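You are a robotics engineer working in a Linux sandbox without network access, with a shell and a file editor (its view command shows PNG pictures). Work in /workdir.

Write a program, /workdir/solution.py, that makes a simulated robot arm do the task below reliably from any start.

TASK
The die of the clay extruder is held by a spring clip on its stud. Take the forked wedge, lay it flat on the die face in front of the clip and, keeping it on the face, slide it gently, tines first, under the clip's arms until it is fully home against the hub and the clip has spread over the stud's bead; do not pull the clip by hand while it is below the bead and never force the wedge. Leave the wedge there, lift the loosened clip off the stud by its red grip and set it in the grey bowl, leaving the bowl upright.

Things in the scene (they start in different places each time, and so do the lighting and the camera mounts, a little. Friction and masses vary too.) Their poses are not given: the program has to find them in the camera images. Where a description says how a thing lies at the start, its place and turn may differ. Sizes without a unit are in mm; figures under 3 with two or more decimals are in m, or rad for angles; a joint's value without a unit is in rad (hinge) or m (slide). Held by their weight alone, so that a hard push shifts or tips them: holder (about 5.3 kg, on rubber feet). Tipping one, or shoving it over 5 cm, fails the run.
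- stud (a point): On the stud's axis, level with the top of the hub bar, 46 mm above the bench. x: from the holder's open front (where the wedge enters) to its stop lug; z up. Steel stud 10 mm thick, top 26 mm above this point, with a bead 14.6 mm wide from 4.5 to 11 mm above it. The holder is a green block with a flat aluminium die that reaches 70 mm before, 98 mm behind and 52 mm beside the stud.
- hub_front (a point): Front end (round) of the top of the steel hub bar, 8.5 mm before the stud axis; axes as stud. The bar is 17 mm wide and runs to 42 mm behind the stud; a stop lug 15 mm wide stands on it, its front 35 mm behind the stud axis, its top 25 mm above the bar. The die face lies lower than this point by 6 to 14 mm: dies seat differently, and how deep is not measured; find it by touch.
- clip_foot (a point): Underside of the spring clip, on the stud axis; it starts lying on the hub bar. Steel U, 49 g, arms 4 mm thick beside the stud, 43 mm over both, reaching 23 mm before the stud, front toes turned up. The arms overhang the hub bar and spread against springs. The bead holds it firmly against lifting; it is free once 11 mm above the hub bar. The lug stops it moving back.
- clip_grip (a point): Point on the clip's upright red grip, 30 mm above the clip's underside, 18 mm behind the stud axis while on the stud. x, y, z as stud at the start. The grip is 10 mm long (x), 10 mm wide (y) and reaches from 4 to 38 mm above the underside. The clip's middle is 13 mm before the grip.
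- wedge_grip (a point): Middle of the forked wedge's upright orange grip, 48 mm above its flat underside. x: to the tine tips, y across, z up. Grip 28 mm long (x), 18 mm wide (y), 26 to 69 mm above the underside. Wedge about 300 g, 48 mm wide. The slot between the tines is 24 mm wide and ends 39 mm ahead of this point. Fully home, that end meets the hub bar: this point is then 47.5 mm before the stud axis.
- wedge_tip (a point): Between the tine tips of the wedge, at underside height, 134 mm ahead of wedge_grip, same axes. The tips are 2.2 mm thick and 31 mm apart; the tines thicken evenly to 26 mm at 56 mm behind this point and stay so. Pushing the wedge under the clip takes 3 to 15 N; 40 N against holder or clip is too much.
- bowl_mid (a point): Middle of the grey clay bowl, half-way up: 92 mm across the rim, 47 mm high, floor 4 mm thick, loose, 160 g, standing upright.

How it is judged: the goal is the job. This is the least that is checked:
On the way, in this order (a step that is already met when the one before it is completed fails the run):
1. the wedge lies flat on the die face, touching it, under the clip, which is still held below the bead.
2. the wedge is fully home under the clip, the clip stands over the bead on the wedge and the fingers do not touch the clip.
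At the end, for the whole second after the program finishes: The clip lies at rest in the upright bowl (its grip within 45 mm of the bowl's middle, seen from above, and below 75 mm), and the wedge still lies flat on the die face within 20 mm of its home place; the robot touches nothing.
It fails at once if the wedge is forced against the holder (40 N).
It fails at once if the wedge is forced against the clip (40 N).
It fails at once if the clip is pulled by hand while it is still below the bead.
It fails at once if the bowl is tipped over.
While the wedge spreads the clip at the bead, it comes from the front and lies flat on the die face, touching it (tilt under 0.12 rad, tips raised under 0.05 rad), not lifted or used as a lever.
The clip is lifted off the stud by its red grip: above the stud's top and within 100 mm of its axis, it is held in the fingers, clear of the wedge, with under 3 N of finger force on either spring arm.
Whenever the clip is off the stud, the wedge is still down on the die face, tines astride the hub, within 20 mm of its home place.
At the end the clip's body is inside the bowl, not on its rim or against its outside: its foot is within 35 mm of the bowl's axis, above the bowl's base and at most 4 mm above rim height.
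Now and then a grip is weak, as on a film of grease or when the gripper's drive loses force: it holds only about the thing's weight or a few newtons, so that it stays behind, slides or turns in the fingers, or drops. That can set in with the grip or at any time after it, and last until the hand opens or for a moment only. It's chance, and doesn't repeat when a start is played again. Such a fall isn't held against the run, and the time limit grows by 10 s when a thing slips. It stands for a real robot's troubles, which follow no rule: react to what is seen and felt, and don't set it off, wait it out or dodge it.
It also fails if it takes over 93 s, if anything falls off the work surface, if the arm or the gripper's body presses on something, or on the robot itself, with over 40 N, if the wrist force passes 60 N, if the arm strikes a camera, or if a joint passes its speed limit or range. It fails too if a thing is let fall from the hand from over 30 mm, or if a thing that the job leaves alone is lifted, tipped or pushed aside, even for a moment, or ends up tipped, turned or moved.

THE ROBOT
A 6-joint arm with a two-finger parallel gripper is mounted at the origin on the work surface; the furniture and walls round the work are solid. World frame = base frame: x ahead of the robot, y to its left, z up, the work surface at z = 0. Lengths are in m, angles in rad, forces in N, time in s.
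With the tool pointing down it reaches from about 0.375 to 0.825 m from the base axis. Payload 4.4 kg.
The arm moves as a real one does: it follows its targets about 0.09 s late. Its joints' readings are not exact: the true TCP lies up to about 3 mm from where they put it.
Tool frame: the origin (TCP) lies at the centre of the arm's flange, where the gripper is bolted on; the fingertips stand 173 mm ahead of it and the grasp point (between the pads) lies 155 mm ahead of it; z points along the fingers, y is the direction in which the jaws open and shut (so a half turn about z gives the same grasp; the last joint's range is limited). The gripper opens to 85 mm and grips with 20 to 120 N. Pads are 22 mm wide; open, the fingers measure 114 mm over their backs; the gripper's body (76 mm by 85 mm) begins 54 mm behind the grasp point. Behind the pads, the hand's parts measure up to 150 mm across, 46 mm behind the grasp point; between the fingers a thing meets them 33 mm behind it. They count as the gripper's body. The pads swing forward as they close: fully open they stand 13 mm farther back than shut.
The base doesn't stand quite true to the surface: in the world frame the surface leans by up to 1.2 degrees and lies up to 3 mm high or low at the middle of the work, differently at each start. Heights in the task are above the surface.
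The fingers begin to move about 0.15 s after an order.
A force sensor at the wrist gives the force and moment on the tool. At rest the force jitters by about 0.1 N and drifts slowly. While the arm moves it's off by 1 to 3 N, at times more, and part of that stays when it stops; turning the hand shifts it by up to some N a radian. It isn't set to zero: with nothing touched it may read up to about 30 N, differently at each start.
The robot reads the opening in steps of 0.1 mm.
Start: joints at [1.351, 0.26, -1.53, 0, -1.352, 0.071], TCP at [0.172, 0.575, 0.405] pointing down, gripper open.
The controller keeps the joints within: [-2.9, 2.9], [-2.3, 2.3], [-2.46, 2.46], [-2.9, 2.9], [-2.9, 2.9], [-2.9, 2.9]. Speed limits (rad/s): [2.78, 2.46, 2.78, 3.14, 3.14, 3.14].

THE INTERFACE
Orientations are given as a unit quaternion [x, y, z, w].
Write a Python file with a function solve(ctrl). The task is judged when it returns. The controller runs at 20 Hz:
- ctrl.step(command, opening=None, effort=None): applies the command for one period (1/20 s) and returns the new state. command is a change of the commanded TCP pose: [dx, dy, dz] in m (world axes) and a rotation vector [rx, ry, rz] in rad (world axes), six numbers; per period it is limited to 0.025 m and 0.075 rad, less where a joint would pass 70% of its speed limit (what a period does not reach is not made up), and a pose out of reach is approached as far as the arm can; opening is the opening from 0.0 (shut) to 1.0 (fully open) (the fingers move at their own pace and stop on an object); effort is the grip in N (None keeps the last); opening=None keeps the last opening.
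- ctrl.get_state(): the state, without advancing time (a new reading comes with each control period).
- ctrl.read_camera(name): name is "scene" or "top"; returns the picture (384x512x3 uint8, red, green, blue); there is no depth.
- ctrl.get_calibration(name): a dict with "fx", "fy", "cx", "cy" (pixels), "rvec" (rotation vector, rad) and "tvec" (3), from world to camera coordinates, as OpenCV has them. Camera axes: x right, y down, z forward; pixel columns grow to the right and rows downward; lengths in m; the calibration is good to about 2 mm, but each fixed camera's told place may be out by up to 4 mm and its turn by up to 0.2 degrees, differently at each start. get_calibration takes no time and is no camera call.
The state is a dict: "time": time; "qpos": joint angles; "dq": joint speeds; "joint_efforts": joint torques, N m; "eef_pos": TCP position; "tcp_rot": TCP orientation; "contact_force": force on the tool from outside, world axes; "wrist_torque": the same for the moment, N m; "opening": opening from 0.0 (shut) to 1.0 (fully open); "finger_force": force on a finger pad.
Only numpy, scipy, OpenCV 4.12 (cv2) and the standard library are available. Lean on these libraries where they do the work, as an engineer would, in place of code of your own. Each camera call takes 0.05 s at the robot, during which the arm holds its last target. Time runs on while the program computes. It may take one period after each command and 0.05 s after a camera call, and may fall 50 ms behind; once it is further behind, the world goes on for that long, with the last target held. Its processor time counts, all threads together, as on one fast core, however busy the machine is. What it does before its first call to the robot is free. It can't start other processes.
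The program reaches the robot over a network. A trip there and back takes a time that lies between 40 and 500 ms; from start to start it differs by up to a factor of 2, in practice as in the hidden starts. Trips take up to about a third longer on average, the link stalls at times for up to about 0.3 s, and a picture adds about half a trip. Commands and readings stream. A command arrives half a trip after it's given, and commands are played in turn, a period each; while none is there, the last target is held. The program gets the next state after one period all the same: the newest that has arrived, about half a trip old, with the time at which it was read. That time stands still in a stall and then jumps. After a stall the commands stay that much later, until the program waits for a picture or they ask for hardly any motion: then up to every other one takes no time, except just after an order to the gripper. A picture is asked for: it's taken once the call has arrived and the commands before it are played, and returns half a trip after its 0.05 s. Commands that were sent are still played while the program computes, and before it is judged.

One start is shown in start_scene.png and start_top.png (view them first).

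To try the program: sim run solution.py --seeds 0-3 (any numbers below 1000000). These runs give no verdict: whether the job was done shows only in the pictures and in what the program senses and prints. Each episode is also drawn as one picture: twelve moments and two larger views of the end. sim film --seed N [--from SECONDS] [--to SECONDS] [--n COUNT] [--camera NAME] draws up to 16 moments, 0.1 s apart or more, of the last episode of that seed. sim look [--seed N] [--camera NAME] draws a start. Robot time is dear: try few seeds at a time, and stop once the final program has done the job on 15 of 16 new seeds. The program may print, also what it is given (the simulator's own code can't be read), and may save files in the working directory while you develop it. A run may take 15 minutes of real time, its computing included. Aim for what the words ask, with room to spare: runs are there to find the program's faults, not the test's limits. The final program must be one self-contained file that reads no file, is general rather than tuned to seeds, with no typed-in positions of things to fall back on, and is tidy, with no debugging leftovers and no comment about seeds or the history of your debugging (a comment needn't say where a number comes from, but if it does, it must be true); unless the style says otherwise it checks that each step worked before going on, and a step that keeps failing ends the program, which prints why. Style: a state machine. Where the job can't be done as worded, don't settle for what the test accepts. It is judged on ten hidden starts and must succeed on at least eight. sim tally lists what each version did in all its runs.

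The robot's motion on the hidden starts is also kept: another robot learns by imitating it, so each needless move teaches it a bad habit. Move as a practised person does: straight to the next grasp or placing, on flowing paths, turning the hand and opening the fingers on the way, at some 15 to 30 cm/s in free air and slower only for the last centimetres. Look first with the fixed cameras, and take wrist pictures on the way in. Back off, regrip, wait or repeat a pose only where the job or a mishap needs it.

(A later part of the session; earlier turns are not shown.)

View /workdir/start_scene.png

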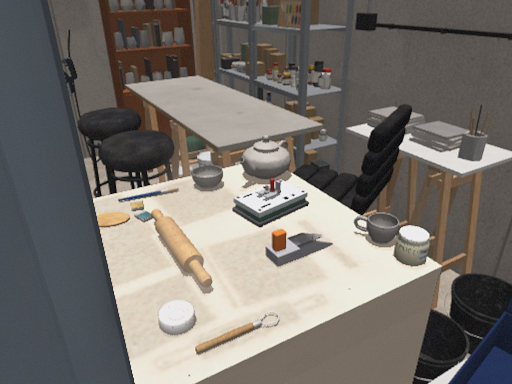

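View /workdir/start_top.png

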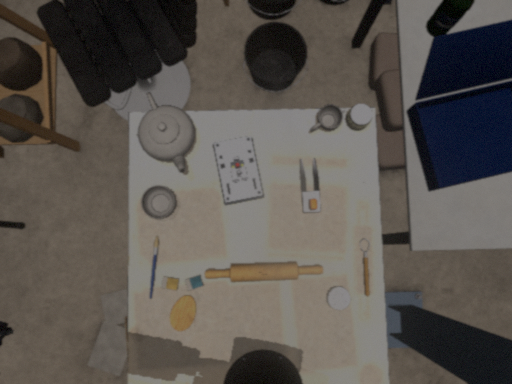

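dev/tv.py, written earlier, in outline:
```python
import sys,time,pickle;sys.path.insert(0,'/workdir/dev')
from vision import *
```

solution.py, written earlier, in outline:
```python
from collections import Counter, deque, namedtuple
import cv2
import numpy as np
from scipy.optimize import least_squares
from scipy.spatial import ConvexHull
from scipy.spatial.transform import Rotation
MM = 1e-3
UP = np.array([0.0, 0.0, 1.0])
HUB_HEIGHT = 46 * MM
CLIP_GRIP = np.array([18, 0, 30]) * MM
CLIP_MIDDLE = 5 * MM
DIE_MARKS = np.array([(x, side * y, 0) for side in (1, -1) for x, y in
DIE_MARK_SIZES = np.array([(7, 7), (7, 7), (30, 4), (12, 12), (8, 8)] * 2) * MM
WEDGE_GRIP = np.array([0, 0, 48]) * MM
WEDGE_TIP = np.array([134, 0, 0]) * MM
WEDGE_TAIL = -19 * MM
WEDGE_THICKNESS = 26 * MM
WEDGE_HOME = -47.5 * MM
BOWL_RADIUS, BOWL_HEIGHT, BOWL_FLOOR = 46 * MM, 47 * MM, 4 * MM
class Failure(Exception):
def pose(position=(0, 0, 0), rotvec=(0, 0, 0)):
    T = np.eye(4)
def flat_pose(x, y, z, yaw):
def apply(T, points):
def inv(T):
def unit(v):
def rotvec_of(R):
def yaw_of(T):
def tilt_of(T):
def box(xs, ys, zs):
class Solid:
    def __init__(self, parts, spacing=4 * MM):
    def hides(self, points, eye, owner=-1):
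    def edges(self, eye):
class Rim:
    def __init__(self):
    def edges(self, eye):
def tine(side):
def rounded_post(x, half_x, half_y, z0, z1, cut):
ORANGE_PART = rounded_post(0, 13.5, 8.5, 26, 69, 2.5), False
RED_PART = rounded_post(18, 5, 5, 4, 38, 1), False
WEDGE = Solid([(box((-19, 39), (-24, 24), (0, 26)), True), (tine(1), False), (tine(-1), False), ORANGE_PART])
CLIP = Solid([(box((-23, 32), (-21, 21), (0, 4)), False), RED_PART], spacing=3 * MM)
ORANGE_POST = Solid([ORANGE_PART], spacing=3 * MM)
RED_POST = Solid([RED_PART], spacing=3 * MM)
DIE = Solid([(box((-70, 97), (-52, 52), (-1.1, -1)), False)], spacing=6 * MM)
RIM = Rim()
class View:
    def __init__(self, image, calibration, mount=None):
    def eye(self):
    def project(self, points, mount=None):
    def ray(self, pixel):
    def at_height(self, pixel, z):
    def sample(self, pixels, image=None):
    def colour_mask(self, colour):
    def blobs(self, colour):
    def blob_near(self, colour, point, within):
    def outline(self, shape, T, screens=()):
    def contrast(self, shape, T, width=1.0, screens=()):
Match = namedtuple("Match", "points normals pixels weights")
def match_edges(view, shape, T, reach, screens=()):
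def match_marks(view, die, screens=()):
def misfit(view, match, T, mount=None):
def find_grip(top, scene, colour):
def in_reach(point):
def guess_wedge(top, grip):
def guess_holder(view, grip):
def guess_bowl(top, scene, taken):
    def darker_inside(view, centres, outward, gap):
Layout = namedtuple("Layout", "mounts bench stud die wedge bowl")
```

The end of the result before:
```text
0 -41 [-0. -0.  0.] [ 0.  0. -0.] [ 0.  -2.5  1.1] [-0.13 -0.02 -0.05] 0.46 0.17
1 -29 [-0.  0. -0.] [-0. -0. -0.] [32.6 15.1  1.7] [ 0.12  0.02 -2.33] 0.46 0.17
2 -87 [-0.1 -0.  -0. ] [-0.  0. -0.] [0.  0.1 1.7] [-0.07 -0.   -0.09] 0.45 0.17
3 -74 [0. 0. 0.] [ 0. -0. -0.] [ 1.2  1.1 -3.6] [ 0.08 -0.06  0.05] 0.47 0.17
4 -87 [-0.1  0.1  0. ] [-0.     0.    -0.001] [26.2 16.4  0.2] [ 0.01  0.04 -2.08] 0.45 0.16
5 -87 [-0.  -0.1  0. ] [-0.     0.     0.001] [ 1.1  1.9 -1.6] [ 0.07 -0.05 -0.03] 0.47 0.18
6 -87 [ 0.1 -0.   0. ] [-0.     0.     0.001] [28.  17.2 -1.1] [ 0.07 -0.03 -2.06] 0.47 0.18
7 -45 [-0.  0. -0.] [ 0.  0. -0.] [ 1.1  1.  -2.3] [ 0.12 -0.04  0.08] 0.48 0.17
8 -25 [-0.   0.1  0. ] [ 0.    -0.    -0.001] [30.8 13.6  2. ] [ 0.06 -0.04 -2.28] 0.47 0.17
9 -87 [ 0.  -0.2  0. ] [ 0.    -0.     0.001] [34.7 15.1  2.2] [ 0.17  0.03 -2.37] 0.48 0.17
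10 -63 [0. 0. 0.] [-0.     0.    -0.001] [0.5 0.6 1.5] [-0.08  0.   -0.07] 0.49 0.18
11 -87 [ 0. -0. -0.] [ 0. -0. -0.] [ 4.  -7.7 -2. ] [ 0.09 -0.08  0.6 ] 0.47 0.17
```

```bash
cd /workdir; sim run t.py --seeds 8,9,2
```

```text
seed 8: ran (35.55 s, 0.96 s of it while the program computed)
  peaks (forces smoothed over 0.04 s; joint_speed as a share of its limit): {'wrist_N': 40.22, 'joint_speed': 0.25}
  printed:
    6.6 s: the wedge slipped on the way
    found [-52.5 262.  -35.7] [-0.   0.  -0.2]
    touch [-153.8    0.2   -0.2] -21.35965626147504
    home [-46.9   0.2  -0.9]
    seen -47.19692155068977 1.0997731002524573 rel [-46.7   0.2  -1. ]
    clip -0.3950785916588817 -1.2223794447168979
    31.6 s: the clip slipped or caught on the way
    done: the clip is in the bowl
    saved 11900
seed 9: ran (23.08 s, 0.42 s of it while the program computed)
  peaks (forces smoothed over 0.04 s; joint_speed as a share of its limit): {'wrist_N': 30.74, 'joint_speed': 0.28}
  printed:
    touch [-164.3    0.1   -1.7] -33.0
    home [-47.9   0.3  -1.6]
    seen -46.85039536708935 2.2904432943741115 rel [-47.8   0.3  -1.7]
    clip -0.03158227632360511 -2.2086547205212304
    18.8 s: the clip slipped or caught on the way
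    done: the clip is in the bowl
    saved 35546
seed 2: ran (23.42 s, 0.41 s of it while the program computed)
  peaks (forces smoothed over 0.04 s; joint_speed as a share of its limit): {'wrist_N': 35.4, 'joint_speed': 0.33}
  printed:
    touch [-163.9    0.1   -2.1] -33.0
    11.7 s: the wedge is jammed
    touch [-108.9    1.4   -1.7] -33.0
    12.0 s: the wedge is jammed
    touch [-108.5    1.6   -1.5] -33.0
    12.4 s: the wedge is jammed
    touch [-107.6    2.1   -1.6] -33.0
    home [-59.3  -0.2  -1.4]
    seen -60.12741975128577 4.429971502425689 rel [-57.3  -0.2  -1. ]
    16.8 s: the wedge is not home yet
    home [-57.5   1.    3.5]
    seen -60.20005614829815 6.232365851661675 rel [-56.5   0.4   3.6]
    20.1 s: the wedge is not home yet
    stopped: the step slide_wedge keeps failing
    saved 29759
seed 2 drawn, picture: /workdir/pics/film_17_2.png
seed 8 drawn, picture: /workdir/pics/film_17_8.png
seed 9 drawn, picture: /workdir/pics/film_17_9.png
3 run
```

```bash
cd /workdir; python3 dev/plot.py 11900 3 35 /tmp/p.png; python3 dev/plot.py 35546 4 21 /tmp/q.png;python3 dev/plot.py 29759 7.5 17 /tmp/r.png
```

View /tmp/p.png

View /tmp/q.png

View /tmp/r.png

View /workdir/pics/film_17_2.png

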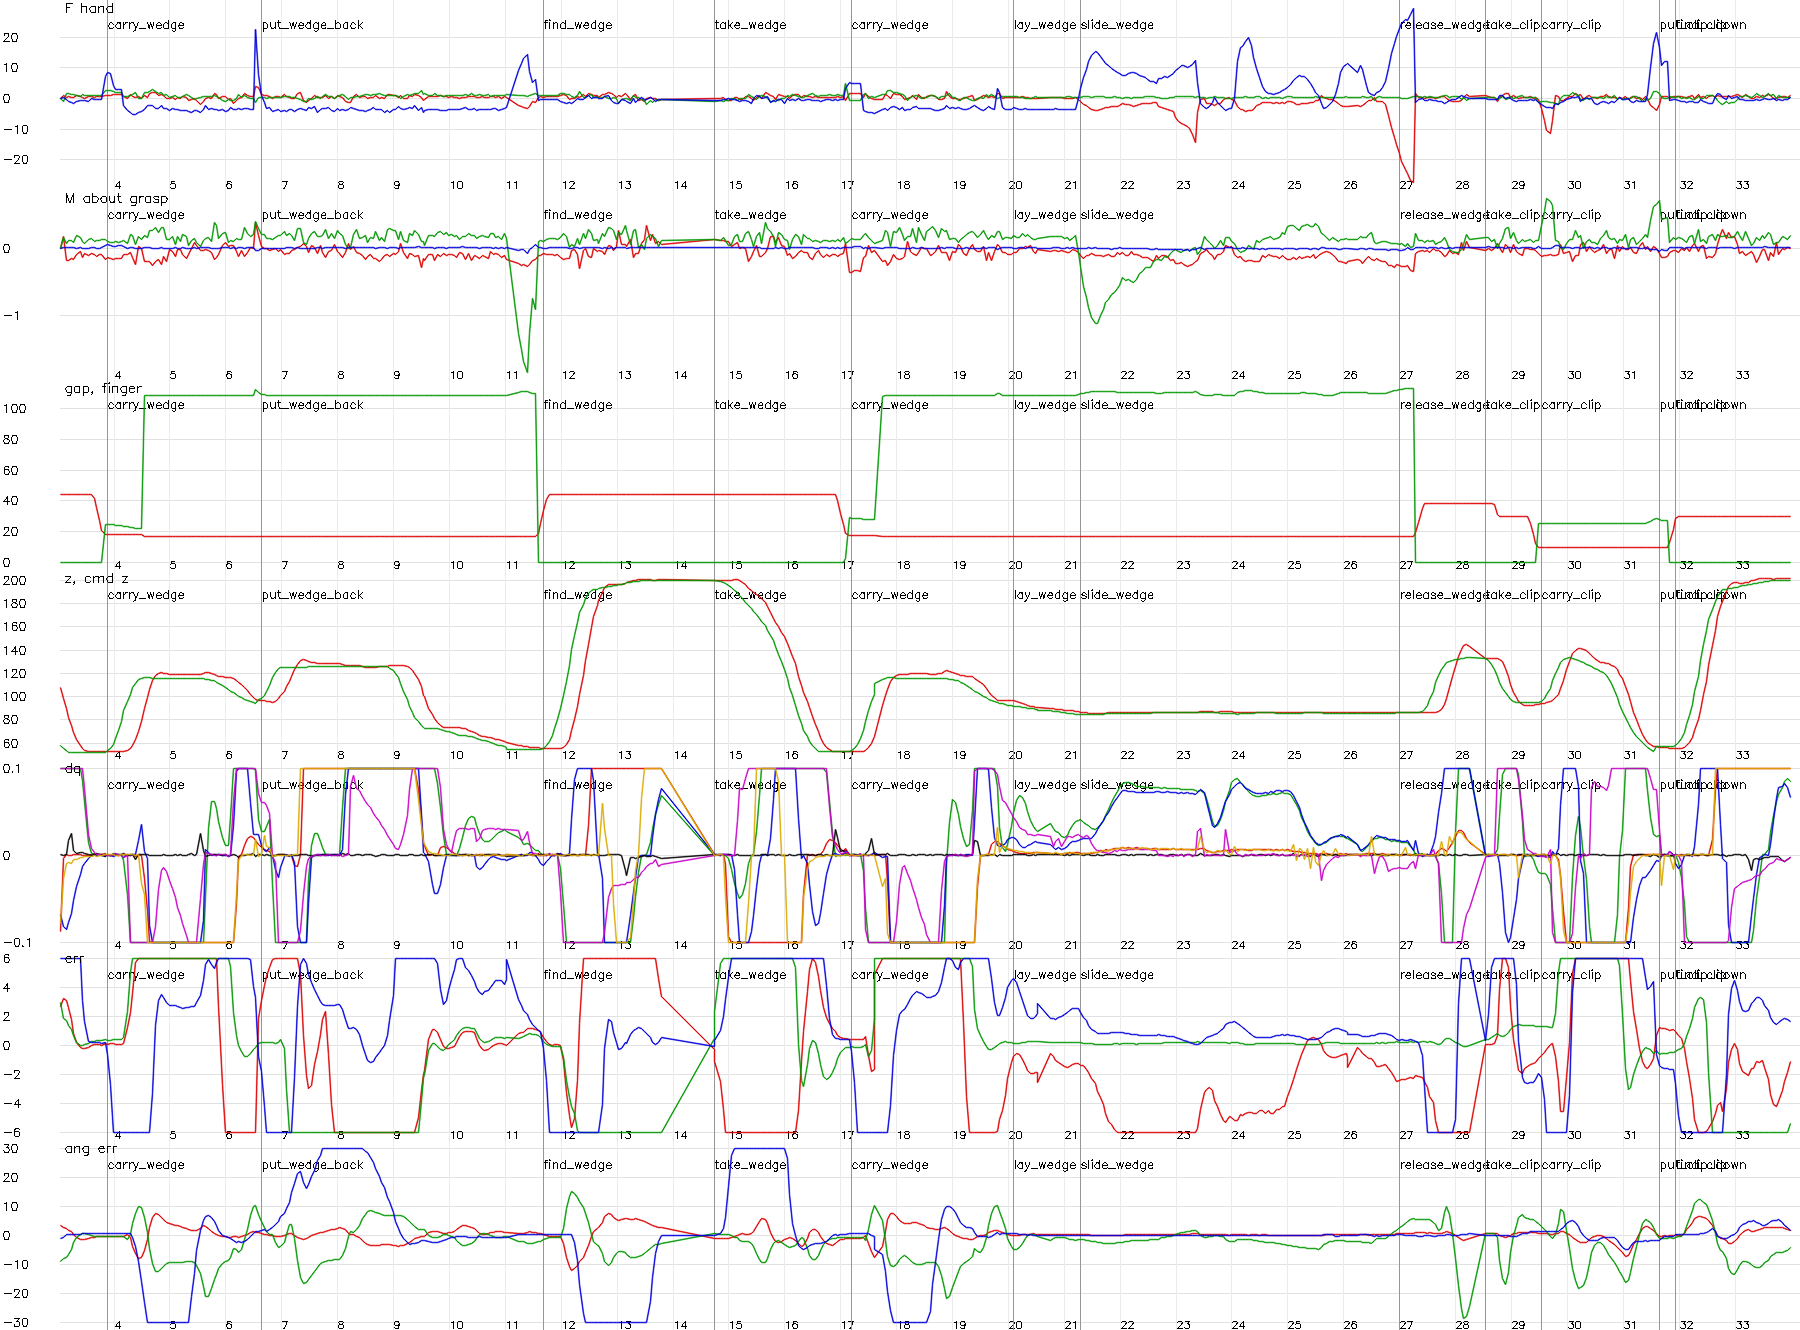

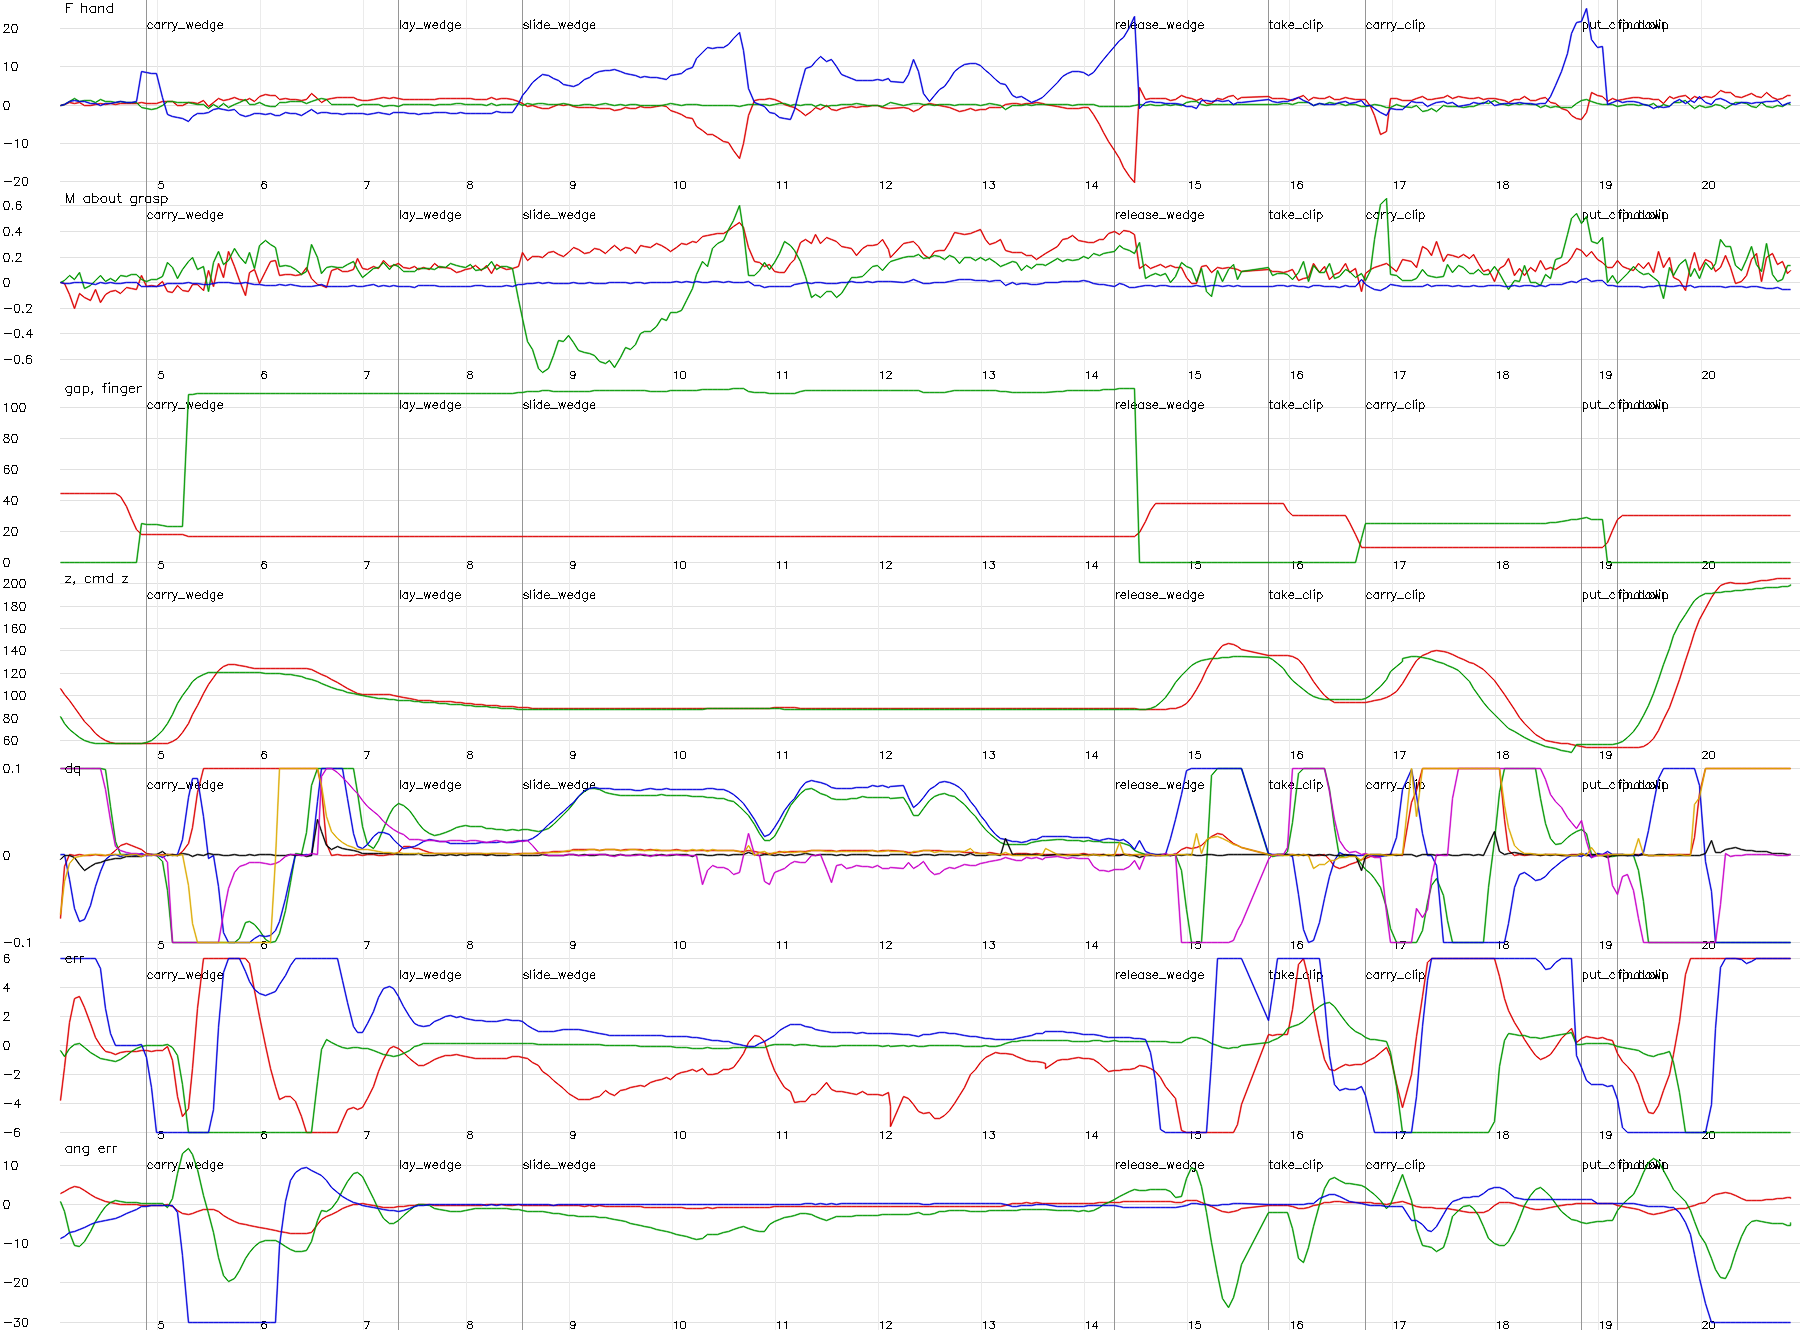

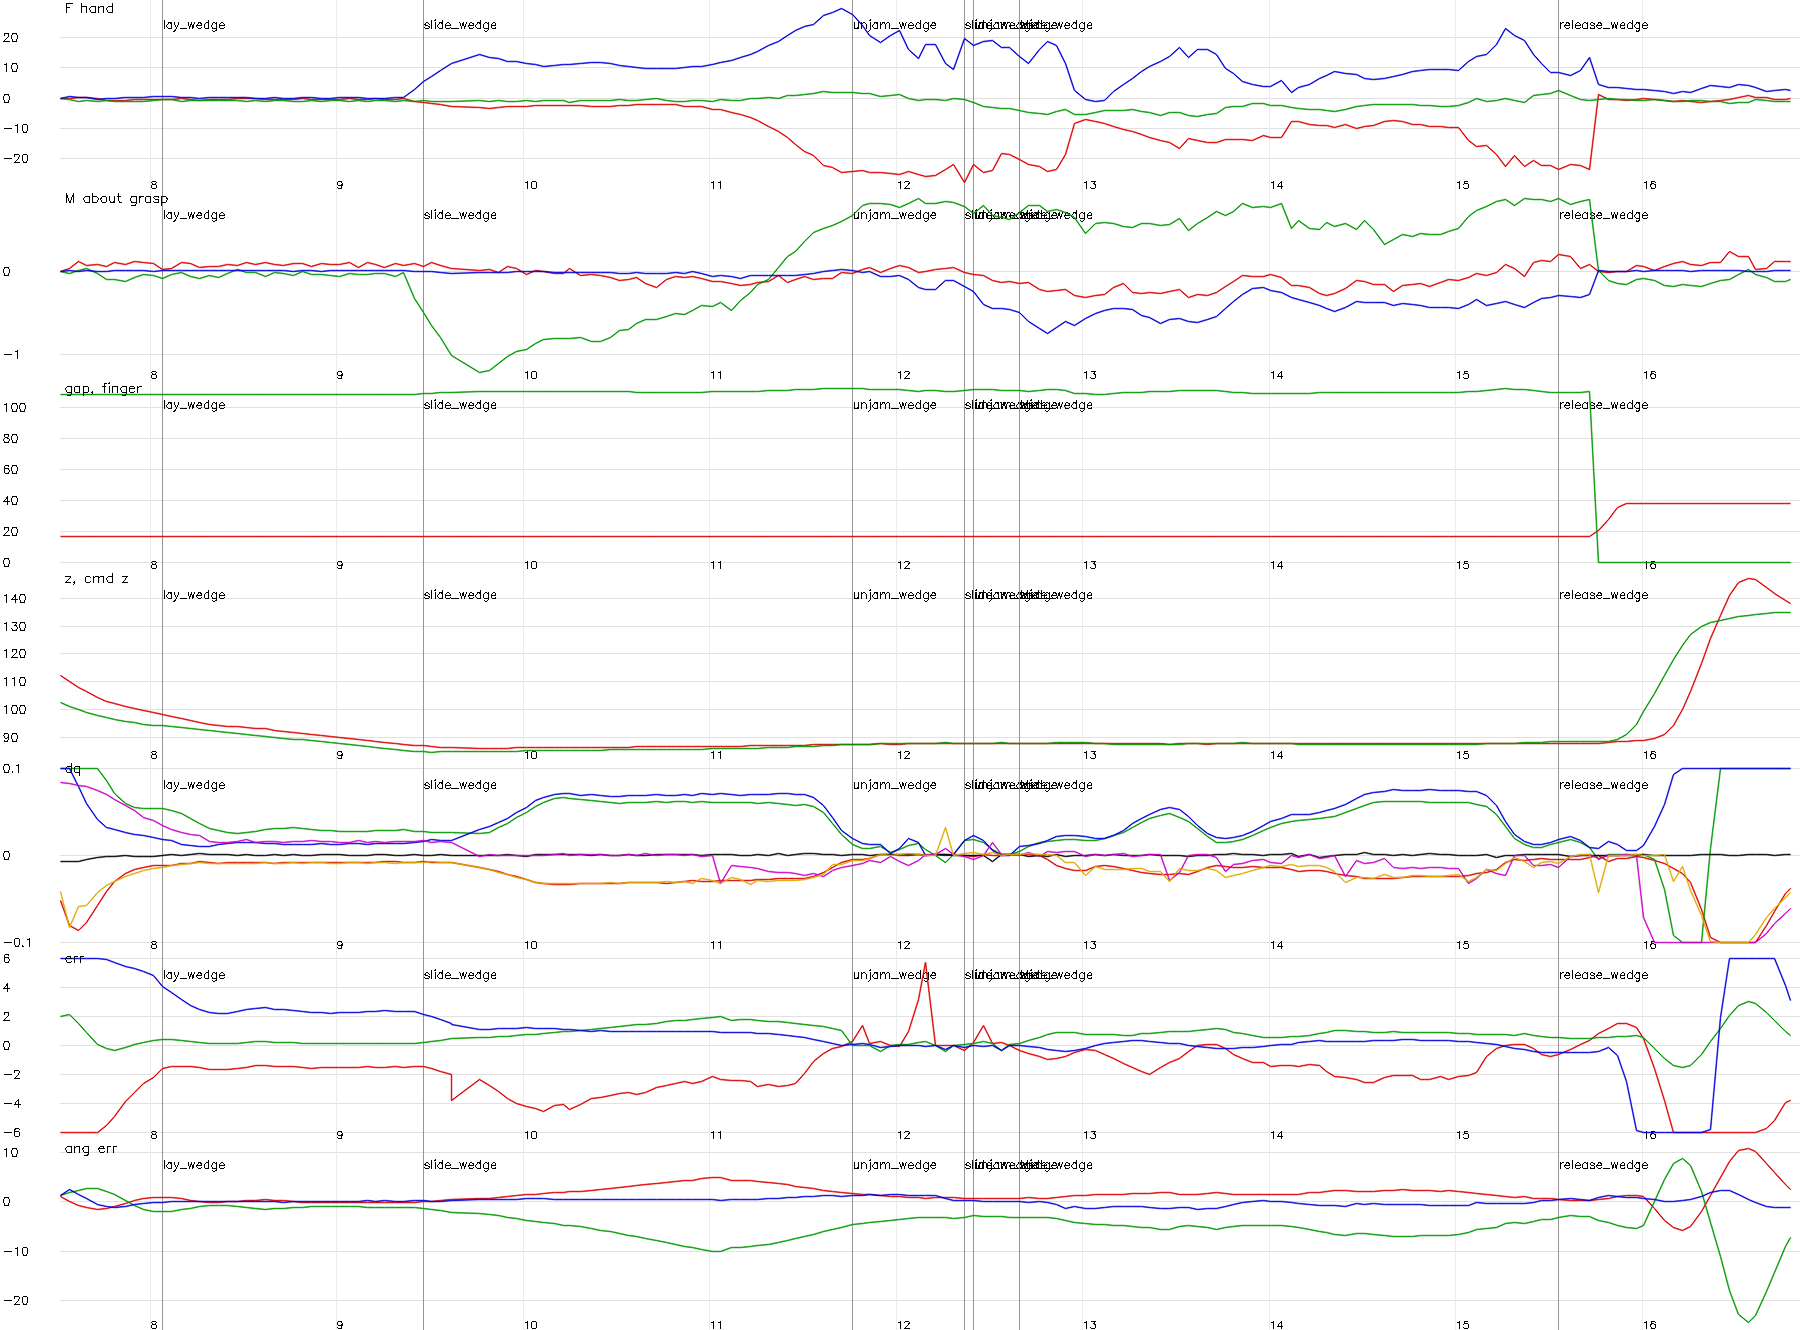

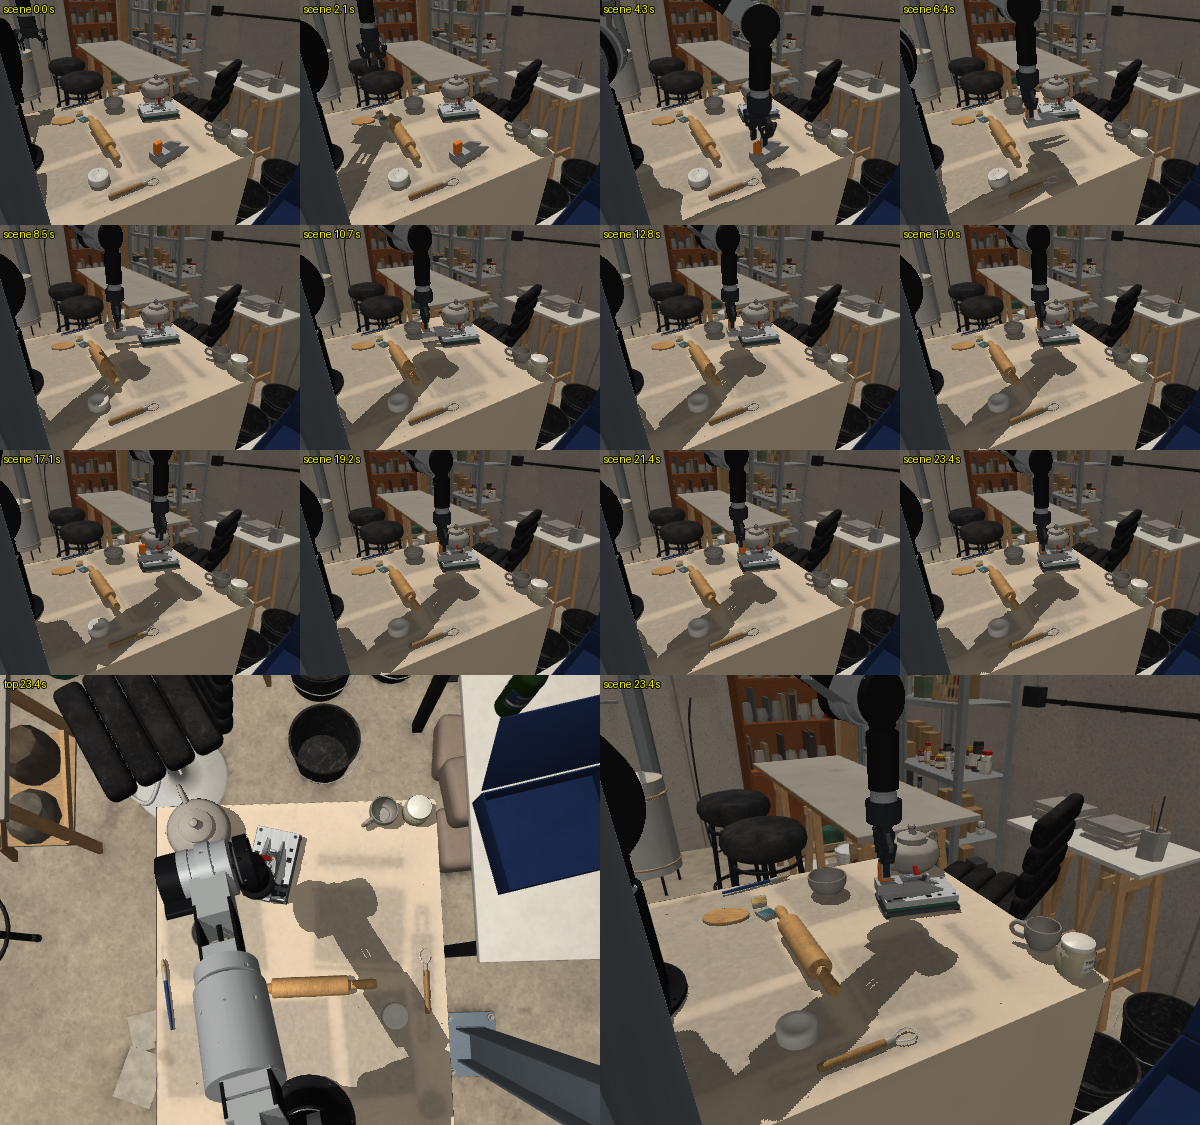

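```bash
cd /workdir; cat > dev/show.py <<'E'
import sys,pickle;sys.path.insert(0,'/workdir/dev')
from tv import *
rows=[]
for k in sys.argv[1:]:
    d=pickle.load(open(f'runs/{k}.pkl','rb'));P=d['pics']
    top,sc=[View(p[3],d['cal'][p[0]]) for p in P[:2]];L=survey(top,sc)
    for p in P[2:]:
        if p[0]=='scene': rows.append(draw(View(p[3],d['cal']['scene'],sc.mount),[],apply(L.die,np.array([-.02,0,.03])) if p[1]!='confirm' else L.bowl[:3,3]+UP*.03,52,40,6))
rows+=[rows[0]*0]*(-len(rows)%3)
cv2.imwrite('/tmp/a.png',np.vstack([np.hstack(rows[i:i+3]) for i in range(0,len(rows),3)]))
E
python3 dev/show.py 29759 11900 35546; sim film --seed 2 --from 10.5 --to 15 --n 12; cat > dev/path.py <<'E'
import sys,pickle;sys.path.insert(0,'/workdir')
from solution import *
np.set_printoptions(precision=1,suppress=True,linewidth=200)
d=pickle.load(open(f'runs/{sys.argv[1]}.pkl','rb'));P=d['pics'];L=survey(*[View(p[3],d['cal'][p[0]]) for p in P[:2]])
G=d['log'];r=Rotation.from_quat(G[0]['tcp_rot']);z=None
for s in G:
    r=Rotation.from_rotvec(s['cmd'][3:])*r
    if float(sys.argv[2])<s['time']<float(sys.argv[3]):
        z=s['contact_force'] if z is None else z
        H=inv(L.die)@pose(s['eef_pos'],Rotation.from_quat(s['tcp_rot']).as_rotvec())@TCP_TO_HAND;C=inv(L.die)@pose(G[0]['eef_pos']+s['sum'],r.as_rotvec())@TCP_TO_HAND
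        print('%.2f'%s['time'],s['tag'][:6],C[:3,3]*1e3-[0,0,53],H[:3,3]*1e3-[0,0,53],rotvec_of(H)*1e3,(s['contact_force']-z)@L.die[:3,:3],s['joint_efforts'][1:3].round(0))
E
python3 dev/path.py 11900 5.6 6.7; python3 dev/path.py 11900 28.9 30.1;python3 dev/path.py 35546 6.3 7.6
```

View /tmp/a.png

```text
picture: /workdir/pics/part_1_2.png
5.63 carry_ [-181.    21.    27.7] [-172.2   86.4   33.6] [  3.1 -21.1   6.4] [0. 0. 0.] [126.  40.]
5.68 carry_ [-182.3   14.5   27.4] [-172.3   75.4   33.6] [  2.4 -21.1   6.7] [ 0.5  0.1 -1.4] [81. 41.]
5.74 carry_ [-183.4    9.    26.9] [-173.4   62.1   32.7] [  1.3 -18.5   6. ] [ 0.1 -0.  -1. ] [43. 42.]
5.79 carry_ [-184.4    4.6   26.2] [-174.9   50.6   31.7] [  0.6 -15.5   4.7] [ 1.8  0.5 -1.2] [20. 42.]
5.83 carry_ [-183.4    1.3   25.3] [-176.1   43.4   31.1] [  0.2 -13.7   3.4] [ 1.4  0.1 -1.3] [11. 42.]
5.88 carry_ [-180.4    0.    24. ] [-177.9   33.5   30.4] [ -0.1 -11.5   1.5] [ 0.1 -0.3 -1.7] [ 7. 41.]
5.93 carry_ [-177.     0.    22.5] [-179.8   23.6   29.8] [-0.4 -9.9  0. ] [ 0.7 -1.  -1.1] [11. 40.]
5.99 carry_ [-174.1    0.    20.9] [-181.5   15.6   29.6] [-0.6 -9.2 -0.6] [ 0.7 -1.4 -2. ] [20. 38.]
6.04 carry_ [-171.7    0.    19.2] [-182.8    9.9   29.4] [-0.7 -8.7 -0.8] [-0.1 -0.9 -1.5] [35. 37.]
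6.09 carry_ [-169.7    0.    17.6] [-184.     5.4   29.1] [-0.7 -7.7 -1.1] [ 0.1 -1.2 -0.8] [98. 57.]
6.14 carry_ [-168.1    0.    16. ] [-185.2    2.3   27.9] [-0.5 -4.7 -1.9] [-1.5 -1.  -1.3] [158.  86.]
6.18 carry_ [-166.8    0.    14.5] [-184.     0.7   26.7] [-0.6 -5.  -2.6] [-0.6 -0.6 -1.1] [171.  94.]
6.23 carry_ [-165.7    0.    13. ] [-180.5    0.    25.2] [-0.7 -6.1 -2.3] [ 0.1  0.8 -1. ] [137.  85.]
6.28 carry_ [-164.8    0.    11.7] [-176.8   -0.4   23.4] [-0.6 -5.1 -2.4] [ 0.3 -0.1 -1.1] [76. 67.]
6.34 carry_ [-164.     0.    10.6] [-173.    -0.8   20.5] [-0.2 -1.5 -2.2] [ 1.7  0.3 -0.9] [ 3. 50.]
6.38 carry_ [-163.4    0.     9.5] [-171.1   -0.8   18.1] [ 0.2  1.9 -1.6] [ 1.2 -0.  -1. ] [-37.  44.]
6.44 carry_ [-162.8    0.     8.6] [-169.6   -0.6   14.6] [ 0.7  6.8 -0.3] [ 0.7 -0.4 -1.4] [-68.  45.]
6.49 carry_ [-162.2    0.     7.8] [-169.    -0.3   11.9] [1.1 9.8 0.7] [ 0.7 -0.4 -1.4] [-71.  50.]
6.53 carry_ [-161.8    0.     7.1] [-168.2   -0.2   10.5] [ 1.  10.   1.3] [ 4.4 -1.9 24.8] [-58.  53.]
6.59 carry_ [-168.2   -0.2   10.5] [-166.4   -0.     9.7] [0.7 7.1 1.2] [ 3.8 -0.3 10.2] [-10.  49.]
6.64 put_we [-168.2   -0.2   11.4] [-165.1    0.     9.5] [0.5 4.6 1.6] [ 1.4 -0.1  3.3] [17. 53.]
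6.69 put_we [-168.2   -0.2   13.5] [-164.1    0.     9.2] [0.2 2.5 1.9] [ 1.1 -0.1  1. ] [26. 57.]
28.94 take_c [17.7 -0.7 13.1] [22.8  0.1 30.3] [ -0.5 -12.9  -0.3] [0. 0. 0.] [7. 2.]
28.99 take_c [17.6 -0.8 10.6] [20.2  0.3 23.2] [-0.  -6.1 -0.4] [-1.3  0.4 -0.1] [-20.  10.]
29.04 take_c [17.6 -0.8  8.8] [18.   0.4 16.6] [ 0.4 -0.2 -0.4] [-0.7 -0.2 -1. ] [-43.  14.]
29.08 take_c [17.6 -0.9  8. ] [16.7  0.5 12.2] [ 0.7  3.3 -0.5] [-1.5  0.4 -1.3] [-57.  15.]
29.13 take_c [17.6 -0.9  8. ] [15.9  0.5  8.3] [ 0.8  5.9 -0.3] [-1.7  0.6 -1. ] [-69.  14.]
29.19 take_c [17.6 -0.9  8. ] [15.7  0.5  5.8] [0.9 6.9 0.5] [-1.3  0.8 -1. ] [-73.  12.]
29.24 take_c [17.6 -0.9  8. ] [16.   0.5  5.4] [0.8 6.1 0.5] [-1.5  0.1 -0.9] [-69.  11.]
29.28 take_c [17.6 -0.9  8. ] [16.1  0.5  5.4] [0.8 5.7 0.5] [-1.3  0.1 -0.8] [-79.  11.]
29.34 take_c [17.6 -0.9  8. ] [16.3  0.5  5.4] [0.8 5.3 1.3] [-1.2  0.3 -0.5] [-91.  12.]
29.39 take_c [17.6 -0.9  8. ] [16.3  0.5  5.5] [0.7 5.2 1.3] [-1.6  0.2 -0.8] [-97.  12.]
29.43 take_c [17.6 -0.9  8. ] [16.4  0.5  5.7] [0.7 4.7 1.3] [-1.3  0.3 -0.6] [-97.  12.]
29.49 take_c [17.6 -0.9  8. ] [16.6  0.5  6.1] [0.6 3.8 1.3] [-1.9 -1.3 -1.4] [-94.  13.]
29.54 carry_ [17.6 -0.9  8.9] [16.9  0.4  6.7] [0.6 2.8 1.3] [-4.9 -1.  -2.1] [-90.  13.]
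29.59 carry_ [17.6 -0.9 11. ] [17.1  0.4  7.2] [0.5 1.9 1.4] [-8.9 -1.1 -2.7] [-90.  14.]
29.63 carry_ [17.6 -0.9 14.7] [17.3  0.4  7.7] [0.5 1.1 1.3] [-12.2  -1.1  -3.3] [-96.  16.]
29.69 carry_ [17.6 -0.9 19.8] [17.6  0.4  8.6] [ 0.3 -0.4  1.3] [-13.2  -1.5  -3.3] [-116.   24.]
29.74 carry_ [17.6 -0.9 26.4] [17.8  0.4  9.8] [ 0.3 -1.4  1.3] [-8.9 -1.5 -3.5] [-135.   35.]
29.79 carry_ [17.6 -1.7 32.9] [16.8  0.5 12. ] [0.4 0.2 1.4] [-0.7 -1.7 -2. ] [-148.   53.]
29.83 carry_ [17.6 -4.5 37.9] [15.   0.6 14.7] [0.7 3.9 1.4] [-1.  -2.1 -2.2] [-154.   72.]
29.88 carry_ [17.6 -9.2 41.8] [12.8  0.5 19.8] [1.1 8.8 1.9] [-2.4 -0.1 -1.6] [-135.   84.]
29.93 carry_ [ 17.6 -16.2  44.5] [12.9 -0.6 26.8] [1.1 8.1 2.5] [-2.5  0.9 -1.4] [-92.  82.]
29.99 carry_ [ 17.6 -25.1  45.8] [15.3 -4.  36.2] [0.6 1.4 3.9] [-1.7  0.9 -0.6] [-35.  73.]
30.03 carry_ [ 17.4 -35.5  46. ] [17.5 -8.2 42.5] [ 0.1 -4.5  4.6] [-1.1  0.9 -0.2] [-0. 66.]
30.09 carry_ [ 15.4 -46.1  45.7] [ 20.1 -16.7  49.3] [ -0.7 -11.6   5. ] [-1.1  1.8  0.2] [30. 58.]
6.34 carry_ [-198.4   -4.9   26.1] [-202.2  -25.5   32.5] [ -7.3 -11.8   8.2] [0. 0. 0.] [-9. 18.]
6.39 carry_ [-195.4   -1.4   25.2] [-200.2  -18.5   32.5] [ -7.4 -12.    9.3] [-0.2 -0.1 -0.4] [23. 28.]
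6.44 carry_ [-192.   -0.   24.] [-198.7  -12.5   32.3] [ -7.3 -11.6   9.6] [ 0.  -0.6  0.2] [59. 43.]
6.49 carry_ [-188.6   -0.    22.4] [-198.    -7.4   31.3] [-7.  -9.3  8.9] [1.5 0.  1. ] [94. 67.]
6.55 carry_ [-185.7   -0.    20.8] [-197.6   -2.6   29.1] [-5.1 -4.   8.1] [0.2 0.6 0.2] [116.  88.]
6.59 carry_ [-183.3   -0.    19.2] [-196.1   -0.4   27.4] [-3.6 -1.5  7.4] [-1.   0.8  0.2] [113.  91.]
6.64 carry_ [-181.3   -0.    17.5] [-192.4    0.3   25.3] [-2.9 -1.6  6.1] [-0.   0.5  0.3] [79. 80.]
6.69 carry_ [-179.7   -0.    15.9] [-188.4    0.1   23. ] [-2.4 -0.8  4.5] [ 0.3 -0.7  0. ] [29. 63.]
6.74 carry_ [-178.4   -0.    14.4] [-185.    -0.1   20.4] [-1.8  1.1  3.2] [ 0.4 -0.9  0.2] [-18.  49.]
6.79 carry_ [-177.3   -0.    13. ] [-182.5   -0.2   17.5] [-1.1  3.7  2.1] [ 0.4 -0.7 -0.1] [-52.  44.]
6.84 carry_ [-176.4   -0.    11.6] [-180.9   -0.2   14.6] [-0.5  6.1  1.4] [ 0.5 -0.7  0. ] [-69.  45.]
6.90 carry_ [-175.7   -0.    10.5] [-180.    -0.2   11.8] [0.  8.2 0.7] [ 0.5 -0.8 -0. ] [-67.  51.]
6.94 carry_ [-175.    -0.     9.5] [-179.4   -0.2   10.4] [0.2 8.4 0.3] [-0.  -1.3 -0. ] [-54.  56.]
6.99 carry_ [-174.4   -0.     8.6] [-178.7   -0.2    9.4] [ 0.3  7.3 -0.2] [-0.5 -0.8  0.1] [-34.  61.]
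7.04 carry_ [-173.9   -0.     7.8] [-177.6   -0.3    9.2] [ 0.1  4.8 -0.5] [-0.3 -0.8 -0. ] [-12.  63.]
7.09 carry_ [-173.4   -0.     7.1] [-176.3   -0.4    9.4] [-0.1  1.8 -0.8] [ 0.  -0.9  0.1] [ 7. 63.]
7.14 carry_ [-173.    -0.     6.4] [-174.8   -0.5    9.7] [-0.4 -1.2 -1. ] [ 0.1 -0.9  0.3] [18. 61.]
7.19 carry_ [-172.6   -0.     5.9] [-173.6   -0.7    9.8] [-0.6 -3.5 -1.2] [ 0.4 -1.3  0.1] [23. 59.]
7.25 carry_ [-172.3   -0.     5.4] [-172.6   -0.7    9.4] [-0.6 -4.6 -1.4] [ 0.1 -1.  -0.1] [21. 58.]
7.29 carry_ [-172.   -0.    5.] [-172.1   -0.8    8.9] [-0.6 -4.6 -1.5] [ 0.3 -1.   0.2] [15. 57.]
7.34 lay_we [-171.6   -0.     4.6] [-171.9   -0.8    8. ] [-0.5 -3.9 -1.6] [ 0.1 -1.2  0.4] [ 7. 58.]
7.39 lay_we [-171.3   -0.     4.3] [-171.8   -0.6    6.9] [-0.3 -2.7 -1.4] [-0.2 -0.9  0.4] [-0. 58.]
7.44 lay_we [-170.9   -0.     3.9] [-171.9   -0.4    5.9] [-0.2 -1.4 -0.9] [-0.2 -0.8  0.1] [-5. 60.]
7.49 lay_we [-170.6   -0.     3.6] [-171.8   -0.1    5. ] [-0.  -0.3 -0.5] [-0.2 -0.9  0.1] [-7. 61.]
7.53 lay_we [-170.2   -0.     3.2] [-171.6   -0.     4.5] [ 0.   0.1 -0.3] [-0.1 -0.8 -0. ] [-6. 61.]
7.58 lay_we [-169.9   -0.     2.9] [-171.3    0.     4.2] [ 0.   0.1 -0.1] [-0.  -0.9  0.1] [-4. 60.]
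```

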